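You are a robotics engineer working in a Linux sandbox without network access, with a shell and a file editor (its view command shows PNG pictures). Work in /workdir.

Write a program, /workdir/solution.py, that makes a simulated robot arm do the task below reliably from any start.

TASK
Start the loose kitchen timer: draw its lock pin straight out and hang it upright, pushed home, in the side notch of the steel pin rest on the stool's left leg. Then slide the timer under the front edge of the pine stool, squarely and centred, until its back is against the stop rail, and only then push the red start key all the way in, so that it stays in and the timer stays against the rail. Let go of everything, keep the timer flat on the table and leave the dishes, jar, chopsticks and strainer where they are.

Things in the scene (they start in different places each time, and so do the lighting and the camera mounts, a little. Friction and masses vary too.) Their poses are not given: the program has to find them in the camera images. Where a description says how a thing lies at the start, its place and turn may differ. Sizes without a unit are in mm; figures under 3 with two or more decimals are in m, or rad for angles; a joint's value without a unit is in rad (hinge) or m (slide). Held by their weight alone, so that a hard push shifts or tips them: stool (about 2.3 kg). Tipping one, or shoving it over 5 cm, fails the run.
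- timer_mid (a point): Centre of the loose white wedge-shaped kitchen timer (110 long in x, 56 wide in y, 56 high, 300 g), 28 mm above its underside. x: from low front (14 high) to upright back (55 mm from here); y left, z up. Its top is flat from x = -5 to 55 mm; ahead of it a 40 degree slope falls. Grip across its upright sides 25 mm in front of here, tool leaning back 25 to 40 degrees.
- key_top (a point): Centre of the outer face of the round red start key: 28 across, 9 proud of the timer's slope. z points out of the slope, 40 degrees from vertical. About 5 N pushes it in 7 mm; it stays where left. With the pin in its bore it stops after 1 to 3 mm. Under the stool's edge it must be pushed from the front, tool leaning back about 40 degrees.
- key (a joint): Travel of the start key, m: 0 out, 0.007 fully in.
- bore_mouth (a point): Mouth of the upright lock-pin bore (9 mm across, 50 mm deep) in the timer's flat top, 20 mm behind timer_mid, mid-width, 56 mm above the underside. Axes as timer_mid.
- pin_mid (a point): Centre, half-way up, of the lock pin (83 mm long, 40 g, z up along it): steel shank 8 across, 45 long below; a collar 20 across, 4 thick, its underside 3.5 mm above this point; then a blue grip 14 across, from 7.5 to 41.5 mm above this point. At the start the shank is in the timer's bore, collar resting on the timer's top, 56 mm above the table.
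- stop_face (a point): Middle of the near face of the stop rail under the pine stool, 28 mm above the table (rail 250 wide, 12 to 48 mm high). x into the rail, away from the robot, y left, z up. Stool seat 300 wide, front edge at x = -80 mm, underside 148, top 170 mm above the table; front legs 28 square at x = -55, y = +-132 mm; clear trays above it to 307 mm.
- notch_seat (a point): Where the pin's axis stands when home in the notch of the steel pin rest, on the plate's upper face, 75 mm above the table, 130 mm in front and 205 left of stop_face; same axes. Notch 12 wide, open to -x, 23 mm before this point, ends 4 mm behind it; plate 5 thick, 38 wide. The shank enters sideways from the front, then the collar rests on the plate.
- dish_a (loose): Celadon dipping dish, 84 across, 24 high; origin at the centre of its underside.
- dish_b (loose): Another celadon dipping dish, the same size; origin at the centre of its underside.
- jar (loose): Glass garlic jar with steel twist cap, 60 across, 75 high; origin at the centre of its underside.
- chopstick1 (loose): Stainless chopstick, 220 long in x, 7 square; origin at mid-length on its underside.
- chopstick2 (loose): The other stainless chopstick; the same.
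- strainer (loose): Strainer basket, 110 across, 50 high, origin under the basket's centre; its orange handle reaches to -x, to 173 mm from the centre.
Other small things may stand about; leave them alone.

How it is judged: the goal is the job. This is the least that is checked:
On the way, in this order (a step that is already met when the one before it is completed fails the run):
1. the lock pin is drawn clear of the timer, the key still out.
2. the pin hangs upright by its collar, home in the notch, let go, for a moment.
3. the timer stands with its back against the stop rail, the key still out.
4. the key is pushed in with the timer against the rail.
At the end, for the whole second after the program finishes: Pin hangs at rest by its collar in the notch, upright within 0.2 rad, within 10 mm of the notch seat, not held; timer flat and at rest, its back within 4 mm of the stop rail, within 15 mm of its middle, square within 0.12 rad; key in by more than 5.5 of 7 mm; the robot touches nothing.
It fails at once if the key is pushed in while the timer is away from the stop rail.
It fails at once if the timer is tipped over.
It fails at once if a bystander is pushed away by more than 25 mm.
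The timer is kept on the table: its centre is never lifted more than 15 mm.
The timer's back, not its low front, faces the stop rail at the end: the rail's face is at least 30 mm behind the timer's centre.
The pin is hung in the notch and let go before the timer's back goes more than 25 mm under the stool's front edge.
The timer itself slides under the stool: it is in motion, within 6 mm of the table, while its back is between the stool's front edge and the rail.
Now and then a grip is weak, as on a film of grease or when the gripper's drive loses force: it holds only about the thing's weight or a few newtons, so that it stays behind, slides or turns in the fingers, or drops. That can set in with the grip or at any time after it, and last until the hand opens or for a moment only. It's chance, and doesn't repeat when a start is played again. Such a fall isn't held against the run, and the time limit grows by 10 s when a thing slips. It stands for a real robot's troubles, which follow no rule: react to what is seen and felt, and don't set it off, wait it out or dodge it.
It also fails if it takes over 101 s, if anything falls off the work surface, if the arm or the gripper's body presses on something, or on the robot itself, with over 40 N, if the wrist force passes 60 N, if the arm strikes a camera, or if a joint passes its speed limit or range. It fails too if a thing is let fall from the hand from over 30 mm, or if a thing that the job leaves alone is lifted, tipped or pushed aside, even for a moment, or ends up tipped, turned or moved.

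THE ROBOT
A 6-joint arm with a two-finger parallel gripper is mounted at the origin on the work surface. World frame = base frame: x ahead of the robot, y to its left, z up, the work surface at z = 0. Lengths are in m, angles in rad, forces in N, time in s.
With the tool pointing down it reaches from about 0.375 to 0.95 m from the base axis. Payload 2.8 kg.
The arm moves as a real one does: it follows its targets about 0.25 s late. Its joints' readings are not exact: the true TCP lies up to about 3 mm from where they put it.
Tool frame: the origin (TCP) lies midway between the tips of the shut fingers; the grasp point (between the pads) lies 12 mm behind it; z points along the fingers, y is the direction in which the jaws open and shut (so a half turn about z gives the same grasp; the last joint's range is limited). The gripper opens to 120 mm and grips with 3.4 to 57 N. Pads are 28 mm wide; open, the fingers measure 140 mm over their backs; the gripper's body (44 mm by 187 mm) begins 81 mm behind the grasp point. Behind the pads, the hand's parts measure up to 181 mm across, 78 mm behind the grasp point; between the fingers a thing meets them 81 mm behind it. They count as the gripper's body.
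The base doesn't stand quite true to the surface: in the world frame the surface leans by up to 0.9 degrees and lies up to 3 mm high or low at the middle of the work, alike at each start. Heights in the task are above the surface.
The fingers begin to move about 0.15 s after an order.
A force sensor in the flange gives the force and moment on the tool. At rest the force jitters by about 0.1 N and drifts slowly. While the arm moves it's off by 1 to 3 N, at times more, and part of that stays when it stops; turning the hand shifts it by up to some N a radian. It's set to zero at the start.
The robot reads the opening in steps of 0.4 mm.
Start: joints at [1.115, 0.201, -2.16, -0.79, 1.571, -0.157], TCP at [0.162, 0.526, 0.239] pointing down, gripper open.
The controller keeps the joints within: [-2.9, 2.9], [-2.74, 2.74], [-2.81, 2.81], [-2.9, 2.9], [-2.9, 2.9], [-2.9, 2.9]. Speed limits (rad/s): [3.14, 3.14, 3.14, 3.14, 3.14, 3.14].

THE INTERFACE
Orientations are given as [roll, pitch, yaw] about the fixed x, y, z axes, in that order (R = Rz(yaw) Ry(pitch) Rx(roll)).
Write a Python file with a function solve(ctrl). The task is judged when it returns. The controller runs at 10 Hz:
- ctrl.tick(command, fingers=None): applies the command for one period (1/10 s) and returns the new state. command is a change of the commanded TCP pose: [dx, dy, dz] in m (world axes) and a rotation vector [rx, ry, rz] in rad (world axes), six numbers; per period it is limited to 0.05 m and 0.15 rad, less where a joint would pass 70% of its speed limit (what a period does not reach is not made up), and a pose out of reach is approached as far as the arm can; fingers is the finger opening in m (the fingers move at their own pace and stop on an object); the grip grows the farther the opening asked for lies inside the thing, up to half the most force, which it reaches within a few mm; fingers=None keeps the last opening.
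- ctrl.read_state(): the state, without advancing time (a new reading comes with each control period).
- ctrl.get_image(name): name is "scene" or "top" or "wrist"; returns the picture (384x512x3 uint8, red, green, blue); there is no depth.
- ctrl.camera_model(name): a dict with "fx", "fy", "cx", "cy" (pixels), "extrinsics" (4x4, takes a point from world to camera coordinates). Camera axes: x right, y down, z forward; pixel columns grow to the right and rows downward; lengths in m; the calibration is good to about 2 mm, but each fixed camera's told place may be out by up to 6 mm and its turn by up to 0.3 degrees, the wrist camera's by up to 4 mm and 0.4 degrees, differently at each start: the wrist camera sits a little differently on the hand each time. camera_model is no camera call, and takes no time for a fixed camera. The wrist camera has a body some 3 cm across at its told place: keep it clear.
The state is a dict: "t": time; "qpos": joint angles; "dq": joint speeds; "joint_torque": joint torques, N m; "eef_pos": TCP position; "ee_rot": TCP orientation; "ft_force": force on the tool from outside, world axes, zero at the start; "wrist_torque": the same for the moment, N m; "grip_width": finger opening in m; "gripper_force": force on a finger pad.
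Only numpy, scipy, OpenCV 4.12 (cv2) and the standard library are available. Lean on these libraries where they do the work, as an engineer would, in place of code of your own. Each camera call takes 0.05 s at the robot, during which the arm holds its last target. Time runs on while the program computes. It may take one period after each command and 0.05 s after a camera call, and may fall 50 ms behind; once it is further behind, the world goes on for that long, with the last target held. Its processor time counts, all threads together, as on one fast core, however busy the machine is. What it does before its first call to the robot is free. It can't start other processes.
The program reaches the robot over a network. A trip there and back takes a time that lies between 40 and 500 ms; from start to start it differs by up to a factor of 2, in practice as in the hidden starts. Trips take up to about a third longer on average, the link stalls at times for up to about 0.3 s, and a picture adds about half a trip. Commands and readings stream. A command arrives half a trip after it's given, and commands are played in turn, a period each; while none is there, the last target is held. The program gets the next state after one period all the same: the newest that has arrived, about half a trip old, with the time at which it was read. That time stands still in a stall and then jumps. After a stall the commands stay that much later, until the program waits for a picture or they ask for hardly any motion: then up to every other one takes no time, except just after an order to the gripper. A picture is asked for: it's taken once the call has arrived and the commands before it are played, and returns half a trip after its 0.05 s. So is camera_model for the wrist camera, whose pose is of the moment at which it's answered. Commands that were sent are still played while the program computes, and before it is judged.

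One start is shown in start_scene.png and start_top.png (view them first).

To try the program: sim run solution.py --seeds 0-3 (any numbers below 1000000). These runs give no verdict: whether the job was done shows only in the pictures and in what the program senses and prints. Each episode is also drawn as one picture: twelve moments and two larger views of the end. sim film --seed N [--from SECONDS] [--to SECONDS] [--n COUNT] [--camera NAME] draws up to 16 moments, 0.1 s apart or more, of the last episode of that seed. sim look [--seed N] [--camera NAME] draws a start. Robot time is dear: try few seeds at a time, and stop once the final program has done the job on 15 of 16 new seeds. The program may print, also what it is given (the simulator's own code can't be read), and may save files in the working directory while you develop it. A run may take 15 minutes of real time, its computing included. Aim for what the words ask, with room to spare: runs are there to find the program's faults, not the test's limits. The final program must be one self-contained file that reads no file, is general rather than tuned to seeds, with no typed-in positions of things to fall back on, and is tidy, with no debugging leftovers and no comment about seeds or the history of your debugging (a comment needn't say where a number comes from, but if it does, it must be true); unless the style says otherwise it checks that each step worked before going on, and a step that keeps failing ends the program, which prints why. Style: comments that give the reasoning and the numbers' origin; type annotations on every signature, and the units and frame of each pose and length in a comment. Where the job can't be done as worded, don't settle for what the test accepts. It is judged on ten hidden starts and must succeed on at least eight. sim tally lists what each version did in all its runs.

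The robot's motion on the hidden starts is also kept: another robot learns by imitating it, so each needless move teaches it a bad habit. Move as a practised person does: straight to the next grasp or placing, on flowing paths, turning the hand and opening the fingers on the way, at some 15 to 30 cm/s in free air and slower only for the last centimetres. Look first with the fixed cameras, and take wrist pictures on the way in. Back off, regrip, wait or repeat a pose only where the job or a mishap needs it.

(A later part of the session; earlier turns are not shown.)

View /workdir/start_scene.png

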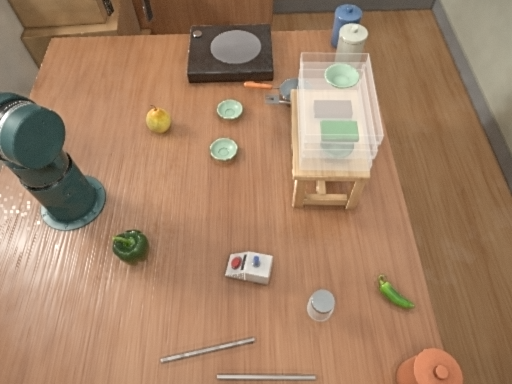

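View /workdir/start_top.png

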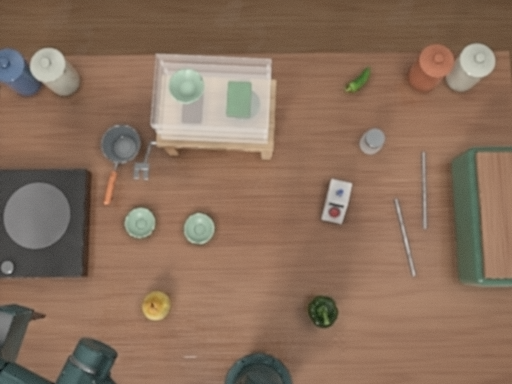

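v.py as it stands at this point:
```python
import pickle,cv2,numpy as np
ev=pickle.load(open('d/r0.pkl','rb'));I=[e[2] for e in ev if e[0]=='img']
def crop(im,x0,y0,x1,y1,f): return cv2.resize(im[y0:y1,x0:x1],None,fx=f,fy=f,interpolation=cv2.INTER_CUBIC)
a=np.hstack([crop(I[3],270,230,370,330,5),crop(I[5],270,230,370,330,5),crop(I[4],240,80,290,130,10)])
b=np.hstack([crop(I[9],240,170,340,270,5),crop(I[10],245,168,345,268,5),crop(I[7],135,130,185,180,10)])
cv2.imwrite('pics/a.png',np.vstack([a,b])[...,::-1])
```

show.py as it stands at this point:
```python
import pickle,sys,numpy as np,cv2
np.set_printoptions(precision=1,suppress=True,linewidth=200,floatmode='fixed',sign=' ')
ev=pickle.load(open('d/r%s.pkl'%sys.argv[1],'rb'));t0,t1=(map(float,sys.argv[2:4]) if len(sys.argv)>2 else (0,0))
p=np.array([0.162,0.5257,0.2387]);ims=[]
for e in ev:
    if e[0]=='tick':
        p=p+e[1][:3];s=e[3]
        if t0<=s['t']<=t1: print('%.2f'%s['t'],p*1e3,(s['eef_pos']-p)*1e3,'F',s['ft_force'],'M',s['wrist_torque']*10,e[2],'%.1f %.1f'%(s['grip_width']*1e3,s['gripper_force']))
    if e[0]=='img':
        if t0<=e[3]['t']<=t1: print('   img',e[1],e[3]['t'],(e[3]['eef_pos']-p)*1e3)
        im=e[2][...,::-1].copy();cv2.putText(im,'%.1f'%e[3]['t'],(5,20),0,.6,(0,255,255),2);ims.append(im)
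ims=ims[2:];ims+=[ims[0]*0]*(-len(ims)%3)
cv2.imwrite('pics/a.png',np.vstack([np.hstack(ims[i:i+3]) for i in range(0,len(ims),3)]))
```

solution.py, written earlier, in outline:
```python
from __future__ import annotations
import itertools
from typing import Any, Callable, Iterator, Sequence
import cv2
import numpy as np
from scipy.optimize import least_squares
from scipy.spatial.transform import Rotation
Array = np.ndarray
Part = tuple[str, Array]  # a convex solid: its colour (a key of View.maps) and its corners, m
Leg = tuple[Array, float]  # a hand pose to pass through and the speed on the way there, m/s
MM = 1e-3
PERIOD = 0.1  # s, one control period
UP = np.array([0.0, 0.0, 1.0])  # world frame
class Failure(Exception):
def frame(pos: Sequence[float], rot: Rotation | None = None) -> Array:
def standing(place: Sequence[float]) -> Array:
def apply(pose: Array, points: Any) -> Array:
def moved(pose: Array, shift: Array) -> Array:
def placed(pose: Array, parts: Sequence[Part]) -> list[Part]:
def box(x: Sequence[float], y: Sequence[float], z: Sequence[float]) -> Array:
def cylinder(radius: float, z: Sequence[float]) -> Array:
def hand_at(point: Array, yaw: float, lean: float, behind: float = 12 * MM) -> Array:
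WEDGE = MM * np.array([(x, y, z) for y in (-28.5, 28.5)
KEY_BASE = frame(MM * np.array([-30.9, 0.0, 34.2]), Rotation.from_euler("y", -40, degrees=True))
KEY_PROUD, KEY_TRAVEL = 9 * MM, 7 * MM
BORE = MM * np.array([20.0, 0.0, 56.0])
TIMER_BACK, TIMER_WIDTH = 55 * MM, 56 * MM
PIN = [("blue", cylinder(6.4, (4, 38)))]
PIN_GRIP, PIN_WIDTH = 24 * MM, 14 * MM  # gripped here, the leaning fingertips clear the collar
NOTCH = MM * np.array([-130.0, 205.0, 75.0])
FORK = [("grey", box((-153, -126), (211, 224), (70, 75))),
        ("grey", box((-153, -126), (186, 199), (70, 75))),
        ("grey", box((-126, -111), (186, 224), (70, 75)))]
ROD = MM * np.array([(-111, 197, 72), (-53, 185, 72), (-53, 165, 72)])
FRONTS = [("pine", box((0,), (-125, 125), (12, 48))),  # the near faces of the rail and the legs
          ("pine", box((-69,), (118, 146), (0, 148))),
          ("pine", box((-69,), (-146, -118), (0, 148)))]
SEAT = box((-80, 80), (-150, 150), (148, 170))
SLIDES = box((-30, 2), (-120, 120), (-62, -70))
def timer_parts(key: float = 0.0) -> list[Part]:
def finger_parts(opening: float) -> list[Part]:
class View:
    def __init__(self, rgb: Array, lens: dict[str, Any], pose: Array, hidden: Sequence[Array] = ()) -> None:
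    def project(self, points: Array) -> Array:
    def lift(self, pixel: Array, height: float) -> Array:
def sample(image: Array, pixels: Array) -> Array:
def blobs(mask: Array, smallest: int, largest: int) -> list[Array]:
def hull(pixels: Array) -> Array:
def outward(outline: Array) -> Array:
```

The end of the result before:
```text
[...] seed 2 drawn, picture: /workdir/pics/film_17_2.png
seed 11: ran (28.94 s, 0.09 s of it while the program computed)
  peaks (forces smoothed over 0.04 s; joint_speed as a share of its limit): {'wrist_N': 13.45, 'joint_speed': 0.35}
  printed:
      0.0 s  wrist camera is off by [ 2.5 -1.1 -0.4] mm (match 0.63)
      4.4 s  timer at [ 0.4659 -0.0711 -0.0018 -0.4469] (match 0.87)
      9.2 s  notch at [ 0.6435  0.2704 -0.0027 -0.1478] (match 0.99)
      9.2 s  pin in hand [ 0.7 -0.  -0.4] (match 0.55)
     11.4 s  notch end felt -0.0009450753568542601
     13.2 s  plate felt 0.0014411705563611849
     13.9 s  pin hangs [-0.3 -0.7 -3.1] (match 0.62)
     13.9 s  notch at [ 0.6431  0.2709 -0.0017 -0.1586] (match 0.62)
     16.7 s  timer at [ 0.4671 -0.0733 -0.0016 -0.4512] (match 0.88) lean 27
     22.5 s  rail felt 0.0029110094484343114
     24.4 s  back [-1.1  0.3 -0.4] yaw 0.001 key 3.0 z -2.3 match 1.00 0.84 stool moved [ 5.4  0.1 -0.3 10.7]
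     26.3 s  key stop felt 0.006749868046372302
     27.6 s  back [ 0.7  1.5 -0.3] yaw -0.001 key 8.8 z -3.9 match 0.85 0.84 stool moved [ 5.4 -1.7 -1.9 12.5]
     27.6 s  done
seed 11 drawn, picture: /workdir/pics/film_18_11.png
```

```bash
cd /workdir; sim film --seed 1 --from 18.6 --to 21.4 --n 6; python3 - <<'E'
import pickle,numpy as np,kin2
from scipy.spatial.transform import Rotation as R
np.set_printoptions(precision=3,suppress=True,linewidth=200)
ev=pickle.load(open('d/r1.pkl','rb'))
for e in [e for e in ev if e[0]=='tick'][-16:]:
    s=e[3];print(s['t'],s['eef_pos'],s['qpos'],kin2.ik(s['eef_pos'],R.from_euler('xyz',s['ee_rot']).as_matrix())[1],s['joint_torque'][:3])
E
```

View /workdir/pics/film_16_1.png

```text
picture: /workdir/pics/part_1_1.png
19.8 [ 0.563 -0.224  0.017] [-0.707  1.087 -2.199 -2.025  2.045 -0.957] [ 0.242 -0.207  0.16 ] [ -4.741 -22.769   9.018]
19.8917 [ 0.563 -0.224  0.015] [-0.707  1.093 -2.197 -2.028  2.045 -0.957] [ 0.242 -0.207  0.158] [ -3.833 -21.446   9.05 ]
19.9917 [ 0.563 -0.224  0.015] [-0.707  1.095 -2.195 -2.03   2.045 -0.956] [ 0.242 -0.207  0.157] [ -2.871 -20.629   9.121]
20.0917 [ 0.563 -0.224  0.014] [-0.707  1.097 -2.195 -2.031  2.044 -0.956] [ 0.242 -0.207  0.157] [ -1.902 -20.266   9.211]
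20.1917 [ 0.563 -0.224  0.014] [-0.707  1.097 -2.195 -2.032  2.044 -0.956] [ 0.242 -0.207  0.156] [ -0.892 -19.412   9.462]
20.2917 [ 0.563 -0.224  0.014] [-0.707  1.097 -2.194 -2.033  2.044 -0.956] [ 0.242 -0.207  0.156] [  0.091 -19.254   9.526]
20.4 [ 0.563 -0.224  0.014] [-0.707  1.098 -2.194 -2.033  2.044 -0.956] [ 0.242 -0.207  0.156] [  1.109 -18.87    9.485]
20.4917 [ 0.563 -0.224  0.014] [-0.707  1.098 -2.194 -2.033  2.044 -0.956] [ 0.242 -0.207  0.156] [  2.044 -18.584   9.463]
20.5917 [ 0.563 -0.224  0.014] [-0.707  1.098 -2.194 -2.033  2.044 -0.955] [ 0.242 -0.207  0.156] [  4.043 -18.048   9.078]
20.6917 [ 0.563 -0.224  0.014] [-0.707  1.098 -2.194 -2.035  2.044 -0.954] [ 0.242 -0.207  0.156] [ 11.626 -17.401   5.584]
20.775 [ 0.564 -0.224  0.014] [-0.705  1.1   -2.194 -2.042  2.039 -0.948] [ 0.242 -0.206  0.155] [ 13.964 -16.751  -3.387]
20.8917 [ 0.564 -0.218  0.014] [-0.694  1.108 -2.199 -2.064  2.032 -0.928] [ 0.242 -0.201  0.153] [ 15.024 -16.847  -8.523]
20.975 [ 0.563 -0.209  0.014] [-0.68   1.116 -2.21  -2.093  2.026 -0.905] [ 0.24  -0.194  0.151] [ 13.781 -16.505  -7.081]
21.0833 [ 0.562 -0.195  0.014] [-0.656  1.129 -2.224 -2.137  2.013 -0.867] [ 0.239 -0.184  0.148] [ 13.608 -16.645  -7.811]
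21.1917 [ 0.561 -0.179  0.014] [-0.629  1.146 -2.239 -2.187  1.998 -0.822] [ 0.237 -0.173  0.145] [ 13.227 -16.812  -8.055]
21.3 [ 0.56  -0.162  0.014] [-0.599  1.163 -2.253 -2.237  1.981 -0.775] [ 0.235 -0.161  0.141] [ 13.073 -16.778  -8.477]
```

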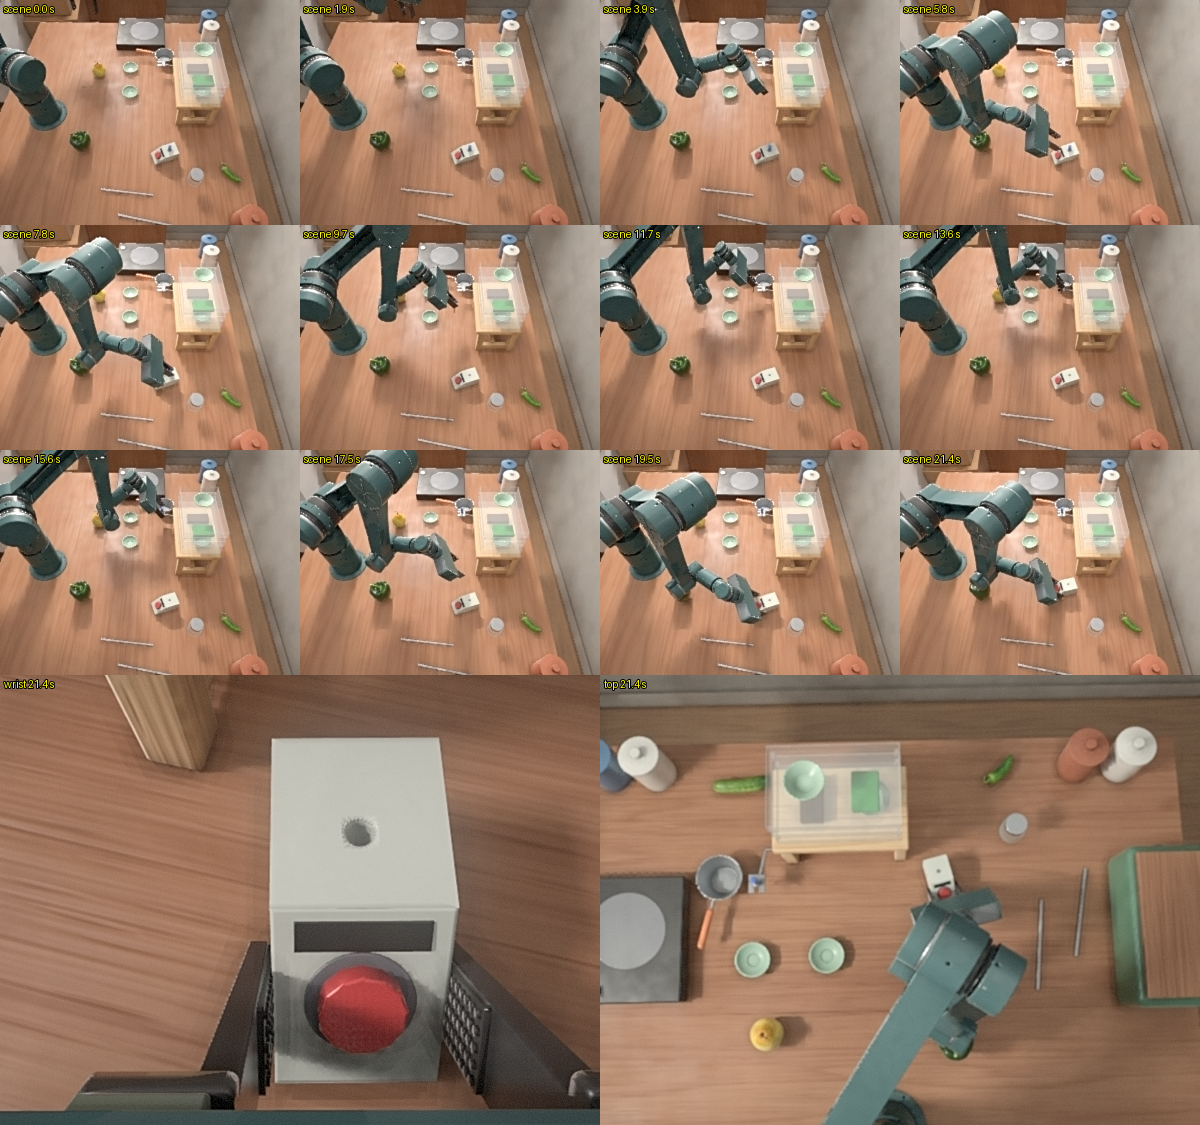

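```bash
cd /workdir; cat > v.py <<'E'
from solution import *
import pickle,glob,kin2
np.set_printoptions(precision=3,suppress=True,linewidth=200)
def V(d,n): return View(d[n],d[n+'_m'],np.linalg.inv(d[n+'_m']['extrinsics']))
rows=[]
for k,f in enumerate(sorted(glob.glob('d/s*.pkl'))):
    d=pickle.load(open(f,'rb'));t=V(d,'top');s=V(d,'scene')
    im=d['top'].astype(float);r,g,b=im.transpose(2,0,1)
    pe=[t.lift(c,.04) for c in blobs((g>r+3)&(g<110)&(b<g*.7),300,1200)]; pr=[t.lift(c,.04) for c in blobs((g>.72*r)&(b<g*.6)&(r>g),200,1200)]
    print(pe,pr)
    if k in (0,3):
        row=[]
        for c in (pe[0],pr[0]):
          for v,n in ((t,'top'),(s,'scene')):
            u=np.int32(v.project(c));im=cv2.resize(d[n][u[1]-30:u[1]+25,u[0]-27:u[0]+28],None,fx=7,fy=7,interpolation=cv2.INTER_CUBIC)
            for z in (0,.04,.06,.08,.1,.12):
                q=(v.project(np.r_[c[:2],z])-u+[27.5,30.5])*7;cv2.circle(im,tuple(np.int32(q)),3,(255,0,0),-1)
            row.append(im)
        rows.append(np.hstack(row))
ev=pickle.load(open('d/r0.pkl','rb'));cams={e[1]:e[2] for e in ev if e[0]=='cam'};I=[e for e in ev if e[0]=='img']
row=[]
for e in (I[4],I[7]):
    v=View(e[2],cams[e[1]],np.linalg.inv(cams[e[1]]['extrinsics']));s=e[3];q,j4=kin2.ik(s['eef_pos'],Rotation.from_euler('xyz',s['ee_rot']).as_matrix())
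    R1=Rotation.from_euler('z',q[0]);u=np.int32(v.project(j4));u[1]=min(u[1],335);im=cv2.resize(e[2][u[1]-50:u[1]+46,u[0]-55:u[0]+55],None,fx=7,fy=7,interpolation=cv2.INTER_CUBIC)
    a=np.linspace(0,6.3,40)
    for y,col in ((-.08,(255,0,0)),(-.04,(255,255,0)),(0,(0,255,0)),(.04,(0,255,255)),(.086,(0,0,255))):
        P=j4+R1.apply(np.c_[.04*np.cos(a),y+0*a,.04*np.sin(a)]);cv2.polylines(im,[np.int32((v.project(P)-u+[55.5,50.5])*7)],False,col,1)
    row.append(im)
cv2.imwrite('pics/a.png',np.vstack(rows+[np.hstack(row)])[...,::-1])
E
python3 v.py
```

View /workdir/pics/a.png

```text
[array([ 0.207, -0.17 ,  0.04 ])] [array([0.233, 0.275, 0.04 ])]
[array([ 0.202, -0.164,  0.04 ])] [array([0.222, 0.281, 0.04 ])]
[array([ 0.209, -0.173,  0.04 ])] [array([0.235, 0.274, 0.04 ])]
[array([ 0.203, -0.178,  0.04 ])] [array([0.229, 0.268, 0.04 ])]
[array([ 0.2  , -0.172,  0.04 ])] [array([0.225, 0.272, 0.04 ])]
[array([ 0.203, -0.173,  0.04 ])] [array([0.229, 0.272, 0.04 ])]
[array([ 0.2  , -0.181,  0.04 ])] [array([0.227, 0.269, 0.04 ])]
[array([ 0.202, -0.176,  0.04 ])] [array([0.226, 0.27 , 0.04 ])]
[array([ 0.203, -0.176,  0.04 ])] [array([0.228, 0.27 , 0.04 ])]
[array([ 0.211, -0.171,  0.04 ])] [array([0.236, 0.275, 0.04 ])]
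[array([0.824, 0.337, 0.04 ]), array([ 0.2  , -0.172,  0.04 ])] [array([0.229, 0.273, 0.04 ])]
[array([ 0.197, -0.174,  0.04 ])] [array([0.22 , 0.271, 0.04 ])]
```

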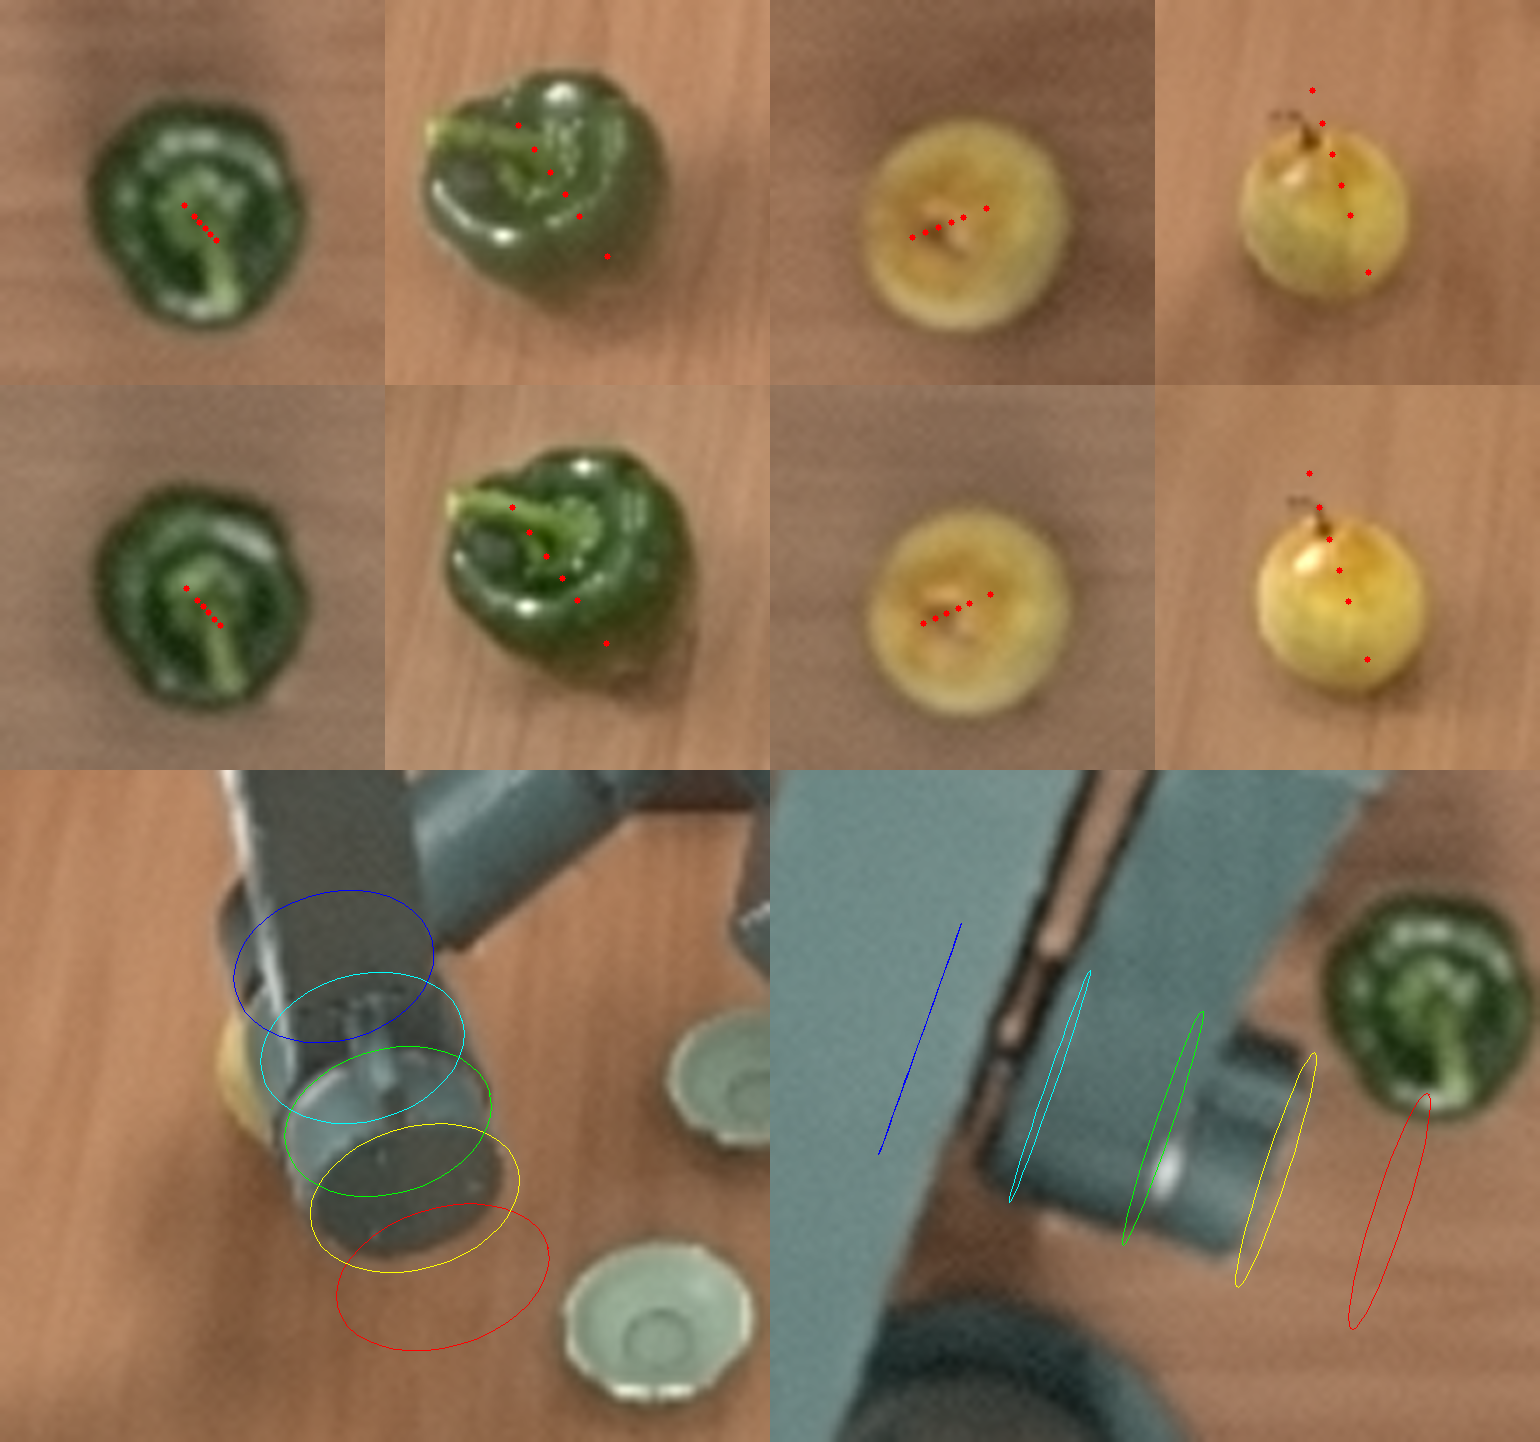

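```bash
cd /workdir; python3 show.py 11 10 13.6 | cut -c1-130; python3 show.py 11 18 26.8 | cut -c1-130; cat > v.py <<'E'
from solution import *
import pickle
def V(d,n): return View(d[n],d[n+'_m'],np.linalg.inv(d[n+'_m']['extrinsics']))
row=[]
for k,st in ((0,[.7155,.0043,-.002,-.142]),(2,None)):
    d=pickle.load(open('d/s%02d.pkl'%k,'rb'));v=V(d,'scene')
    if st is None: st=np.r_[apply(standing([.6133,.1395,0,-.13]),[.13,-.205,0]),-.13]
    im=cv2.resize(d['scene'],None,fx=6,fy=6,interpolation=cv2.INTER_CUBIC)
    for pts,c in (([(-80,150,170),(-80,-150,170),(-80,-150,148)],(0,255,0)),([(-64,-135,170),(-64,135,170),(-64,135,307),(-64,-135,307),(-64,-135,170)],(255,0,0))):
        cv2.polylines(im,[np.int32((v.project(apply(standing(st),MM*np.array(pts)))+.5)*6)],False,c,1)
    row.append(im[420:1620,1650:2450])
cv2.imwrite('pics/b.png',np.hstack(row)[...,::-1])
E
python3 v.py
```

View /workdir/pics/b.png

View /workdir/pics/a.png

```text
10.04 [ 623.4  273.1   93.6] [-20.1   3.1   2.0] F [-3.4  2.4 -1.1] M [ 0.4  4.0  0.2] None 13.4 28.5
10.14 [ 628.3  272.3   93.1] [-18.2   2.7   1.6] F [-2.9  2.1 -1.0] M [ 0.4  4.1  0.2] None 13.4 28.5
10.23 [ 633.2  271.6   92.7] [-17.5   2.5   1.4] F [-2.8  1.8 -1.5] M [ 0.4  4.1  0.2] None 13.4 28.5
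10.33 [ 638.1  270.9   92.2] [-16.8   2.3   1.2] F [-3.2  2.3 -1.7] M [ 0.4  3.9  0.1] None 13.4 28.5
10.44 [ 642.6  270.2   91.8] [-15.6   2.1   1.1] F [-3.4  2.3 -1.1] M [ 0.4  4.1  0.2] None 13.4 28.5
10.53 [ 645.6  269.7   91.5] [-14.0   1.9   0.9] F [-3.0  2.3 -1.5] M [ 0.4  4.0  0.2] None 13.4 28.5
10.64 [ 647.0  269.5   91.4] [-10.2   1.4   0.6] F [-3.5  2.0 -1.2] M [ 0.4  3.9  0.2] None 13.4 28.5
10.74 [ 647.5  269.5   91.4] [-6.7  0.8  0.2] F [-3.0  2.0 -1.7] M [ 0.3  4.0  0.3] None 13.4 28.5
10.84 [ 647.9  269.4   91.4] [-4.2  0.5 -0.0] F [-3.2  2.1 -1.6] M [ 0.3  4.0  0.2] None 13.4 28.5
10.93 [ 648.3  269.3   91.4] [-2.9  0.3 -0.2] F [-3.0  1.9 -1.4] M [ 0.4  4.0  0.2] None 13.4 28.5
11.04 [ 648.7  269.3   91.4] [-2.1  0.2 -0.2] F [-3.2  1.8 -0.9] M [ 0.4  4.0  0.2] None 13.4 28.5
11.14 [ 649.1  269.2   91.4] [-1.8  0.2 -0.2] F [-3.3  1.8 -1.5] M [ 0.4  4.1  0.1] None 13.4 28.5
11.23 [ 649.5  269.2   91.4] [-1.6  0.2 -0.2] F [-3.2  1.8 -1.4] M [ 0.4  4.0  0.1] None 13.4 28.5
11.33 [ 649.9  269.1   91.4] [-1.8  0.3 -0.4] F [-4.3  2.1 -1.1] M [ 0.6  6.3  0.1] None 13.4 28.5
11.44 [ 648.1  269.4   91.4] [ 0.2  0.1 -0.6] F [-5.8  2.0 -1.1] M [ 0.6  8.7 -0.0] None 13.4 28.5
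11.54 [ 648.1  269.4   91.4] [ 0.4  0.1 -0.7] F [-6.8  2.1 -0.5] M [ 0.7 11.0 -0.2] None 13.4 28.5
11.64 [ 648.1  269.4   91.1] [ 0.4  0.1 -0.4] F [-6.6  1.9 -0.5] M [ 0.6 10.8 -0.1] None 13.4 28.5
11.74 [ 648.1  269.4   90.1] [ 0.4  0.1  0.6] F [-6.5  1.9 -0.9] M [ 0.6 10.8 -0.2] None 13.4 28.5
11.83 [ 648.1  269.4   88.6] [ 0.4  0.1  2.1] F [-6.4  2.1 -0.5] M [ 0.6 10.9 -0.1] None 13.4 28.5
11.94 [ 648.1  269.4   87.4] [ 0.4  0.2  3.2] F [-6.3  2.4 -0.2] M [  1.0  10.3   0.0] None 13.4 28.5
12.04 [ 648.1  269.4   86.6] [-0.0 -0.3  2.3] F [-4.5  2.5 -0.9] M [ 1.0  6.6  0.2] None 13.4 28.5
12.14 [ 648.1  269.4   85.9] [-0.2 -0.5  1.7] F [-3.4  2.1 -0.8] M [ 0.5  5.1  0.2] None 13.4 28.5
12.24 [ 648.1  269.4   85.3] [-0.4 -0.6  1.4] F [-3.1  2.0 -1.2] M [ 0.4  4.2  0.2] None 13.4 28.5
12.34 [ 648.1  269.4   84.7] [-0.6 -0.7  1.2] F [-3.1  1.8 -1.3] M [ 0.4  4.2  0.2] None 13.4 28.5
12.43 [ 648.1  269.4   84.1] [-0.6 -0.7  1.1] F [-3.1  2.0 -1.3] M [ 0.3  4.4  0.1] None 13.4 28.5
12.54 [ 648.1  269.4   83.5] [-0.3 -0.4  1.4] F [-3.9  2.1 -0.8] M [ 0.5  5.6  0.2] None 13.4 28.5
12.64 [ 648.1  269.4   82.9] [-0.2 -0.4  1.4] F [-4.2  2.1 -0.9] M [ 0.7  6.1  0.2] None 13.4 28.5
12.74 [ 648.1  269.4   82.3] [-0.2 -0.3  1.5] F [-4.2  2.0 -1.1] M [ 0.7  6.6  0.3] None 13.4 28.5
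12.83 [ 648.1  269.4   81.7] [-0.2 -0.3  1.5] F [-4.6  2.1 -0.7] M [ 0.7  6.8  0.1] None 13.4 28.5
12.93 [ 648.1  269.4   81.1] [-0.1 -0.3  1.6] F [-5.1  2.5 -0.8] M [ 1.0  7.5  0.3] None 13.4 28.5
13.04 [ 648.1  269.4   80.5] [-0.1 -0.3  1.8] F [-6.2  2.2  0.5] M [ 0.4  8.8 -0.2] None 13.4 28.5
13.11 [ 648.1  269.4   80.0] [ 0.1 -0.3  2.3] F [-7.7  2.2  2.5] M [-0.3 10.3 -0.5] None 13.4 28.5
13.24 [ 648.1  269.4   82.0] [ 0.5 -0.2  0.3] F [-8.4  2.4  4.6] M [-0.3  8.7 -0.4] None 13.4 28.5
13.34 [ 648.1  269.4   82.0] [ 0.8 -0.1  0.2] F [-8.6  2.3  5.7] M [-0.4  8.1 -0.4] 0.045 13.4 28.5
13.43 [ 648.1  269.4   82.0] [ 0.9 -0.0  0.3] F [-8.4  2.3  5.5] M [-0.4  8.1 -0.4] 0.045 13.4 28.5
13.54 [ 648.1  269.4   82.0] [ 0.9 -0.3 -0.3] F [-2.7  2.4 -1.5] M [ 0.3  3.7  0.3] 0.045 16.7 0.0
18.02 [440.0 -60.5  13.4] [-0.2  0.0  1.2] F [-2.5  2.8 -1.0] M [ 1.4  3.3  0.2] 0.049 80.0 0.0
18.12 [440.0 -60.5  13.4] [-0.1  0.0  0.6] F [-2.8  2.8 -0.7] M [ 1.3  3.2  0.2] 0.049 70.2 0.0
18.22 [440.0 -60.5  13.4] [-0.0  0.1  0.4] F [-2.9  3.0 -0.4] M [ 1.8  2.7  0.3] 0.049 55.7 28.4
18.32 [440.0 -60.5  13.4] [-0.0  0.1  0.4] F [-3.9  3.2  1.0] M [ 2.3  3.7  0.2] 0.049 55.7 28.4
18.42 [440.1 -60.3  13.4] [-0.1 -0.1  0.4] F [-4.1  3.4  2.0] M [ 2.2  3.7  0.3] None 55.7 28.4
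18.51 [441.8 -58.5  13.5] [-1.7 -2.0  0.3] F [-4.7  3.5  2.5] M [ 2.2  3.6  0.2] None 55.7 28.4
18.54 [447.1 -52.5  13.5] [-7.0 -8.0  0.2] F [-4.4  3.4  3.1] M [ 2.2  3.6  0.2] None 55.7 28.4
18.72 [456.0 -42.4  13.6] [-15.6 -18.2   0.1] F [-4.3  3.7  2.6] M [ 2.1  4.1  0.1] None 55.7 28.4
18.81 [466.5 -30.6  13.7] [-25.8 -30.1   0.0] F [-4.7  3.7  2.6] M [ 2.1  4.4  0.1] None 55.7 28.4
18.90 [477.2 -18.6  13.8] [-35.9 -42.0  -0.0] F [-6.0  0.9  9.6] M [-4.1  0.8 -2.9] None 55.7 28.4
19.01 [487.8  -6.6  14.2] [-42.7 -50.0  -0.5] F [-5.5  0.7 10.3] M [-4.8 -1.6 -2.8] None 55.7 28.4
19.12 [ 498.4    5.3   14.5] [-46.2 -54.2  -1.0] F [-5.3  0.8  9.9] M [-4.5 -1.5 -2.7] None 55.7 28.4
19.20 [ 509.0   17.3   14.9] [-49.7 -58.3  -1.5] F [-4.9  0.9  9.7] M [-4.1 -1.3 -2.5] None 55.7 28.4
19.32 [ 519.6   29.3   15.3] [-49.2 -57.7  -2.1] F [-4.2  0.9  8.8] M [-3.6 -0.9 -2.4] None 55.7 28.4
19.42 [ 530.2   41.3   15.6] [-49.8 -58.2  -2.6] F [-4.5  1.2  7.1] M [-3.2 -0.2 -2.2] None 55.7 28.4
19.52 [ 540.9   53.2   15.9] [-50.2 -58.4  -3.1] F [-4.9  0.5  6.0] M [-2.8  0.5 -2.3] None 55.7 28.4
19.61 [ 551.5   64.2   16.1] [-51.4 -58.5  -3.4] F [-4.4  0.3  4.8] M [-2.5  1.2 -2.1] None 55.7 28.4
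19.71 [ 562.2   71.4   16.2] [-51.7 -53.8  -3.8] F [-4.8  0.4  3.3] M [-2.1  1.6 -1.9] None 55.7 28.4
19.82 [ 573.0   73.6   16.3] [-51.3 -43.1  -4.1] F [-4.1  0.5  1.4] M [-1.6  2.2 -1.7] None 55.7 28.4
19.92 [ 583.8   72.5   16.4] [-51.8 -30.4  -4.3] F [-4.0  0.8  1.1] M [-1.1  2.6 -1.3] None 55.7 28.4
20.02 [ 594.7   70.8   16.4] [-52.4 -18.2  -4.5] F [-4.2  1.4 -0.2] M [-0.4  2.9 -0.8] None 55.7 28.4
20.12 [ 605.6   69.0   16.4] [-52.8  -8.5  -4.6] F [-3.6  1.9 -0.8] M [ 0.1  3.0 -0.5] None 55.7 28.4
20.22 [ 616.4   67.3   16.3] [-53.2  -1.8  -4.7] F [-3.8  2.6 -0.3] M [ 0.5  3.5 -0.1] None 55.7 28.4
20.31 [ 627.2   65.6   16.3] [-54.2   1.6  -4.8] F [-4.1  1.7 -0.7] M [ 0.7  3.6  0.1] None 55.7 28.4
20.42 [ 636.7   64.1   16.2] [-52.2   3.4  -4.8] F [-3.7  1.4 -0.6] M [ 0.5  3.5 -0.1] None 55.7 28.4
20.52 [ 643.5   63.0   16.2] [-48.4   5.0  -4.9] F [-4.4  2.0 -0.1] M [ 0.7  3.2  0.1] None 55.7 28.4
20.60 [ 647.6   62.3   16.1] [-43.7   6.0  -5.1] F [-4.5  1.5 -0.4] M [ 0.6  3.1  0.0] None 55.7 28.4
20.71 [ 650.2   61.9   16.1] [-35.0   5.9  -5.2] F [-4.9  2.4 -0.4] M [ 0.9  2.8  0.3] None 55.7 28.4
20.82 [ 651.9   61.6   16.1] [-25.6   4.4  -4.8] F [-3.4  1.9 -3.3] M [ 1.0  6.2  0.3] None 55.7 28.4
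20.91 [ 652.8   61.5   15.9] [-18.5   3.0  -3.5] F [-3.1  1.8 -4.0] M [ 0.7  6.8  0.1] None 55.7 28.5
21.02 [ 653.3   61.4   15.7] [-11.7   1.8  -1.7] F [-3.3  1.9 -3.3] M [ 0.8  6.5  0.2] None 55.7 28.5
21.12 [ 653.8   61.3   15.6] [-7.8  1.1 -0.8] F [-2.9  2.4 -3.5] M [ 0.8  6.7  0.3] None 55.7 28.5
21.22 [ 654.3   61.2   15.4] [-5.3  0.7 -0.3] F [-2.8  1.9 -3.4] M [ 0.8  6.8  0.3] None 55.7 28.5
21.32 [ 654.8   61.2   15.2] [-3.9  0.5  0.1] F [-3.1  1.6 -3.6] M [ 0.9  6.9  0.2] None 55.7 28.5
21.40 [ 655.3   61.1   15.1] [-3.4  0.4  0.2] F [-3.3  1.8 -3.6] M [ 0.9  6.9  0.1] None 55.7 28.5
21.52 [ 655.8   61.0   14.9] [-2.8  0.4  0.5] F [-3.3  1.9 -3.7] M [ 0.8  6.9  0.3] None 55.7 28.5
21.61 [ 656.2   60.9   14.7] [-2.5  0.3  0.8] F [-3.5  2.2 -3.5] M [ 0.8  6.9  0.2] None 55.7 28.5
21.71 [ 656.7   60.8   14.5] [-2.3  0.3  1.1] F [-3.6  2.3 -3.7] M [ 0.9  6.9  0.2] None 55.7 28.5
21.82 [ 657.2   60.8   14.4] [-2.1  0.3  1.3] F [-3.7  2.2 -3.5] M [ 0.9  6.9  0.2] None 55.7 28.5
21.92 [ 657.7   60.7   14.2] [-1.9  0.3  1.6] F [-3.4  2.3 -3.6] M [ 0.9  6.9  0.1] None 55.7 28.5
22.02 [ 658.2   60.6   14.0] [-1.8  0.3  1.9] F [-3.4  2.1 -3.7] M [ 0.9  6.9  0.1] None 55.7 28.5
22.11 [ 658.7   60.5   13.9] [-1.7  0.3  2.2] F [-3.5  2.1 -3.5] M [ 0.9  7.0  0.2] None 55.7 28.5
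22.22 [ 659.2   60.5   13.7] [-1.5  0.3  2.5] F [-3.3  1.9 -3.6] M [ 0.8  7.0  0.1] None 55.7 28.5
22.29 [ 659.7   60.4   13.5] [-1.9  0.4  2.4] F [-5.3  2.4 -3.4] M [ 1.1  9.9  0.2] None 55.7 28.4
22.42 [ 660.2   60.3   13.4] [-2.4  0.5  2.2] F [-10.2   2.3  -1.1] M [  1.2  16.5   0.4] None 55.7 28.4
22.52 [ 657.9   60.7   13.4] [ 0.0  0.3  1.4] F [-10.7   2.7  -0.9] M [  1.7  16.9   0.8] None 55.7 28.4
22.61 [ 657.9   60.7   13.4] [ 0.5  0.2  1.2] F [-10.9   2.6  -0.8] M [  1.8  17.1   1.0] 0.08 55.7 28.4
22.72 [ 657.9   60.7   13.4] [ 1.1  0.2  1.1] F [-10.2   2.7  -1.1] M [  1.8  16.9   0.8] 0.08 55.7 28.4
22.80 [ 657.9   60.7   13.4] [ 1.2  0.2  0.9] F [-9.3  2.5 -1.4] M [  1.8  15.6   0.9] 0.08 55.7 28.4
22.92 [ 657.9   60.7   13.4] [ 1.7 -0.1  1.3] F [-3.6  1.4 -0.9] M [-0.1  4.0 -0.1] 0.08 57.9 0.0
23.02 [ 657.9   60.7   13.4] [ 1.9 -0.1  1.5] F [-3.4  2.1 -1.3] M [ 0.4  3.8  0.2] 0.08 75.7 0.0
23.12 [ 657.8   60.7   13.5] [ 1.9 -0.3  1.0] F [-2.6  1.6 -0.9] M [ 0.2  3.4  0.1] None 79.6 0.0
23.22 [ 656.5   60.9   15.5] [ 2.7 -0.2 -1.8] F [-3.1  1.9 -0.9] M [ 0.5  3.7  0.3] None 80.0 0.0
23.31 [ 652.5   61.5   21.8] [ 6.6 -1.0 -8.3] F [-3.1  2.0 -0.7] M [ 0.3  3.7  0.1] None 80.0 0.0
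23.42 [ 645.7   62.6   32.4] [ 13.6  -2.0 -18.7] F [-3.1  2.2 -1.0] M [ 0.2  3.6  0.1] None 80.0 0.0
23.52 [ 637.7   63.9   44.8] [ 21.3  -3.2 -30.4] F [-3.0  2.4 -0.9] M [ 0.4  3.5  0.2] None 80.0 0.0
23.62 [ 629.7   65.2   57.3] [ 27.0  -4.4 -41.7] F [-2.8  2.3 -1.2] M [ 0.2  3.6  0.3] None 80.0 0.0
23.72 [ 622.8   66.3   68.2] [ 30.0  -5.6 -49.2] F [-2.5  2.5 -1.3] M [ 0.5  3.7  0.3] None 80.0 0.0
23.82 [ 618.4   67.0   74.9] [ 28.3  -7.3 -50.2] F [-3.0  2.6 -1.5] M [ 0.4  3.8  0.2] None 80.0 0.0
23.92 [ 616.9   67.2   77.3] [ 23.0  -7.5 -43.4] F [-3.1  2.0 -1.4] M [ 0.4  3.9  0.2] None 80.0 0.0
24.02 [ 616.8   67.2   77.5] [ 16.4  -6.4 -32.5] F [-2.9  2.2 -1.2] M [ 0.4  4.2  0.2] None 80.0 0.0
24.11 [ 616.8   67.2   77.5] [ 10.4  -5.3 -23.0] F [-3.3  2.5 -1.1] M [ 0.5  4.5  0.2] None 80.0 0.0
24.21 [ 616.8   67.2   77.5] [  5.4  -4.4 -15.0] F [-3.3  2.2 -1.8] M [ 0.5  4.6  0.2] None 80.0 0.0
   img wrist 24.4333 [ 0.9 -2.1 -4.4]
24.53 [ 616.9   67.2   77.4] [ 0.3 -1.1 -2.2] F [-3.4  2.0 -1.8] M [ 0.6  4.8  0.1] 0.0 80.0 0.0
24.63 [ 617.9   67.1   76.3] [-1.0 -0.4  0.1] F [-3.7  2.0 -1.8] M [ 0.6  4.7  0.1] 0.0 80.0 0.0
24.73 [ 621.3   66.5   72.6] [-4.4  0.5  4.2] F [-3.7  1.9 -1.9] M [ 0.5  4.7  0.2] 0.0 68.4 0.0
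24.83 [ 627.0   65.6   66.5] [-10.1   1.4  10.3] F [-3.6  1.7 -2.0] M [ 0.5  4.8  0.1] 0.0 42.0 0.0
24.93 [ 633.7   64.6   59.3] [-16.0   2.5  17.8] F [-4.2  1.5 -1.9] M [ 0.5  5.3  0.1] 0.0 13.8 0.0
25.03 [ 640.4   63.6   52.1] [-17.7   3.5  24.0] F [-3.2  2.2 -1.7] M [ 0.4  4.8  0.1] 0.0 1.8 0.0
25.13 [ 646.0   62.7   46.1] [-18.4   4.8  23.5] F [-3.7  2.0 -1.4] M [ 0.7  4.8  0.2] 0.0 0.4 0.0
25.23 [ 649.6   62.1   42.1] [-16.6   5.1  19.4] F [-3.5  2.3 -0.9] M [ 0.6  4.7  0.3] 0.0 0.4 0.0
25.32 [ 651.4   61.9   40.0] [-13.1   3.7  14.8] F [-3.9  1.7 -1.5] M [ 0.5  4.7  0.2] 0.0 0.4 0.0
25.43 [ 652.6   61.7   38.6] [-9.3  2.3 10.2] F [-3.4  1.7 -1.8] M [ 0.5  4.7  0.1] 0.0 0.4 0.0
25.53 [ 653.7   61.5   37.2] [-6.5  1.3  6.9] F [-4.1  1.3 -1.1] M [ 0.5  4.7  0.2] 0.0 0.4 0.0
25.63 [ 654.9   61.3   35.8] [-5.1  0.8  5.5] F [-3.4  2.0 -1.1] M [ 0.4  4.7  0.2] 0.0 0.4 0.0
25.73 [ 656.0   61.2   34.5] [-4.4  0.6  4.8] F [-3.7  2.3 -1.0] M [ 0.4  4.8  0.2] 0.0 0.4 0.0
25.83 [ 657.0   61.0   33.3] [-4.1  0.6  4.7] F [-7.5  2.5  1.1] M [ 0.1  7.3 -0.4] 0.0 0.4 2.2
25.93 [ 657.6   60.9   32.5] [-3.4  0.5  3.8] F [-7.1  2.4  1.6] M [ 0.5  7.3 -0.2] 0.0 0.4 2.2
26.03 [ 658.0   60.9   32.1] [-2.6  0.4  2.8] F [-7.4  2.2  1.2] M [ 0.6  7.2 -0.1] 0.0 0.4 2.2
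26.13 [ 658.3   60.8   31.7] [-2.0  0.3  2.0] F [-7.6  2.7  1.5] M [ 0.7  7.2  0.0] 0.0 0.4 2.2
26.23 [ 658.7   60.8   31.3] [-1.9  0.3  2.1] F [-13.9   2.8   6.0] M [ 0.3 11.0 -0.8] 0.0 0.4 5.8
26.33 [ 657.0   61.0   33.3] [ 0.5  0.0  0.1] F [-13.8   2.5   7.0] M [ 0.1  9.9 -0.8] None 0.4 6.3
26.43 [ 656.9   61.1   33.4] [ 1.1 -0.0 -0.1] F [-13.4   2.8   7.4] M [-0.1  9.0 -0.8] None 0.4 6.5
26.53 [ 655.4   61.3   35.2] [ 2.6 -0.3 -1.9] F [-13.1   2.7   7.0] M [-0.0  8.7 -0.9] None 0.4 6.3
26.62 [ 650.6   62.0   41.0] [ 7.4 -1.0 -7.6] F [-13.3   2.8   7.0] M [-0.1  8.8 -0.8] None 0.4 6.3
26.73 [ 642.6   63.2   50.7] [ 15.4  -2.1 -17.3] F [-10.6   2.7   6.7] M [-0.2  5.3 -0.5] None 0.4 5.4
```

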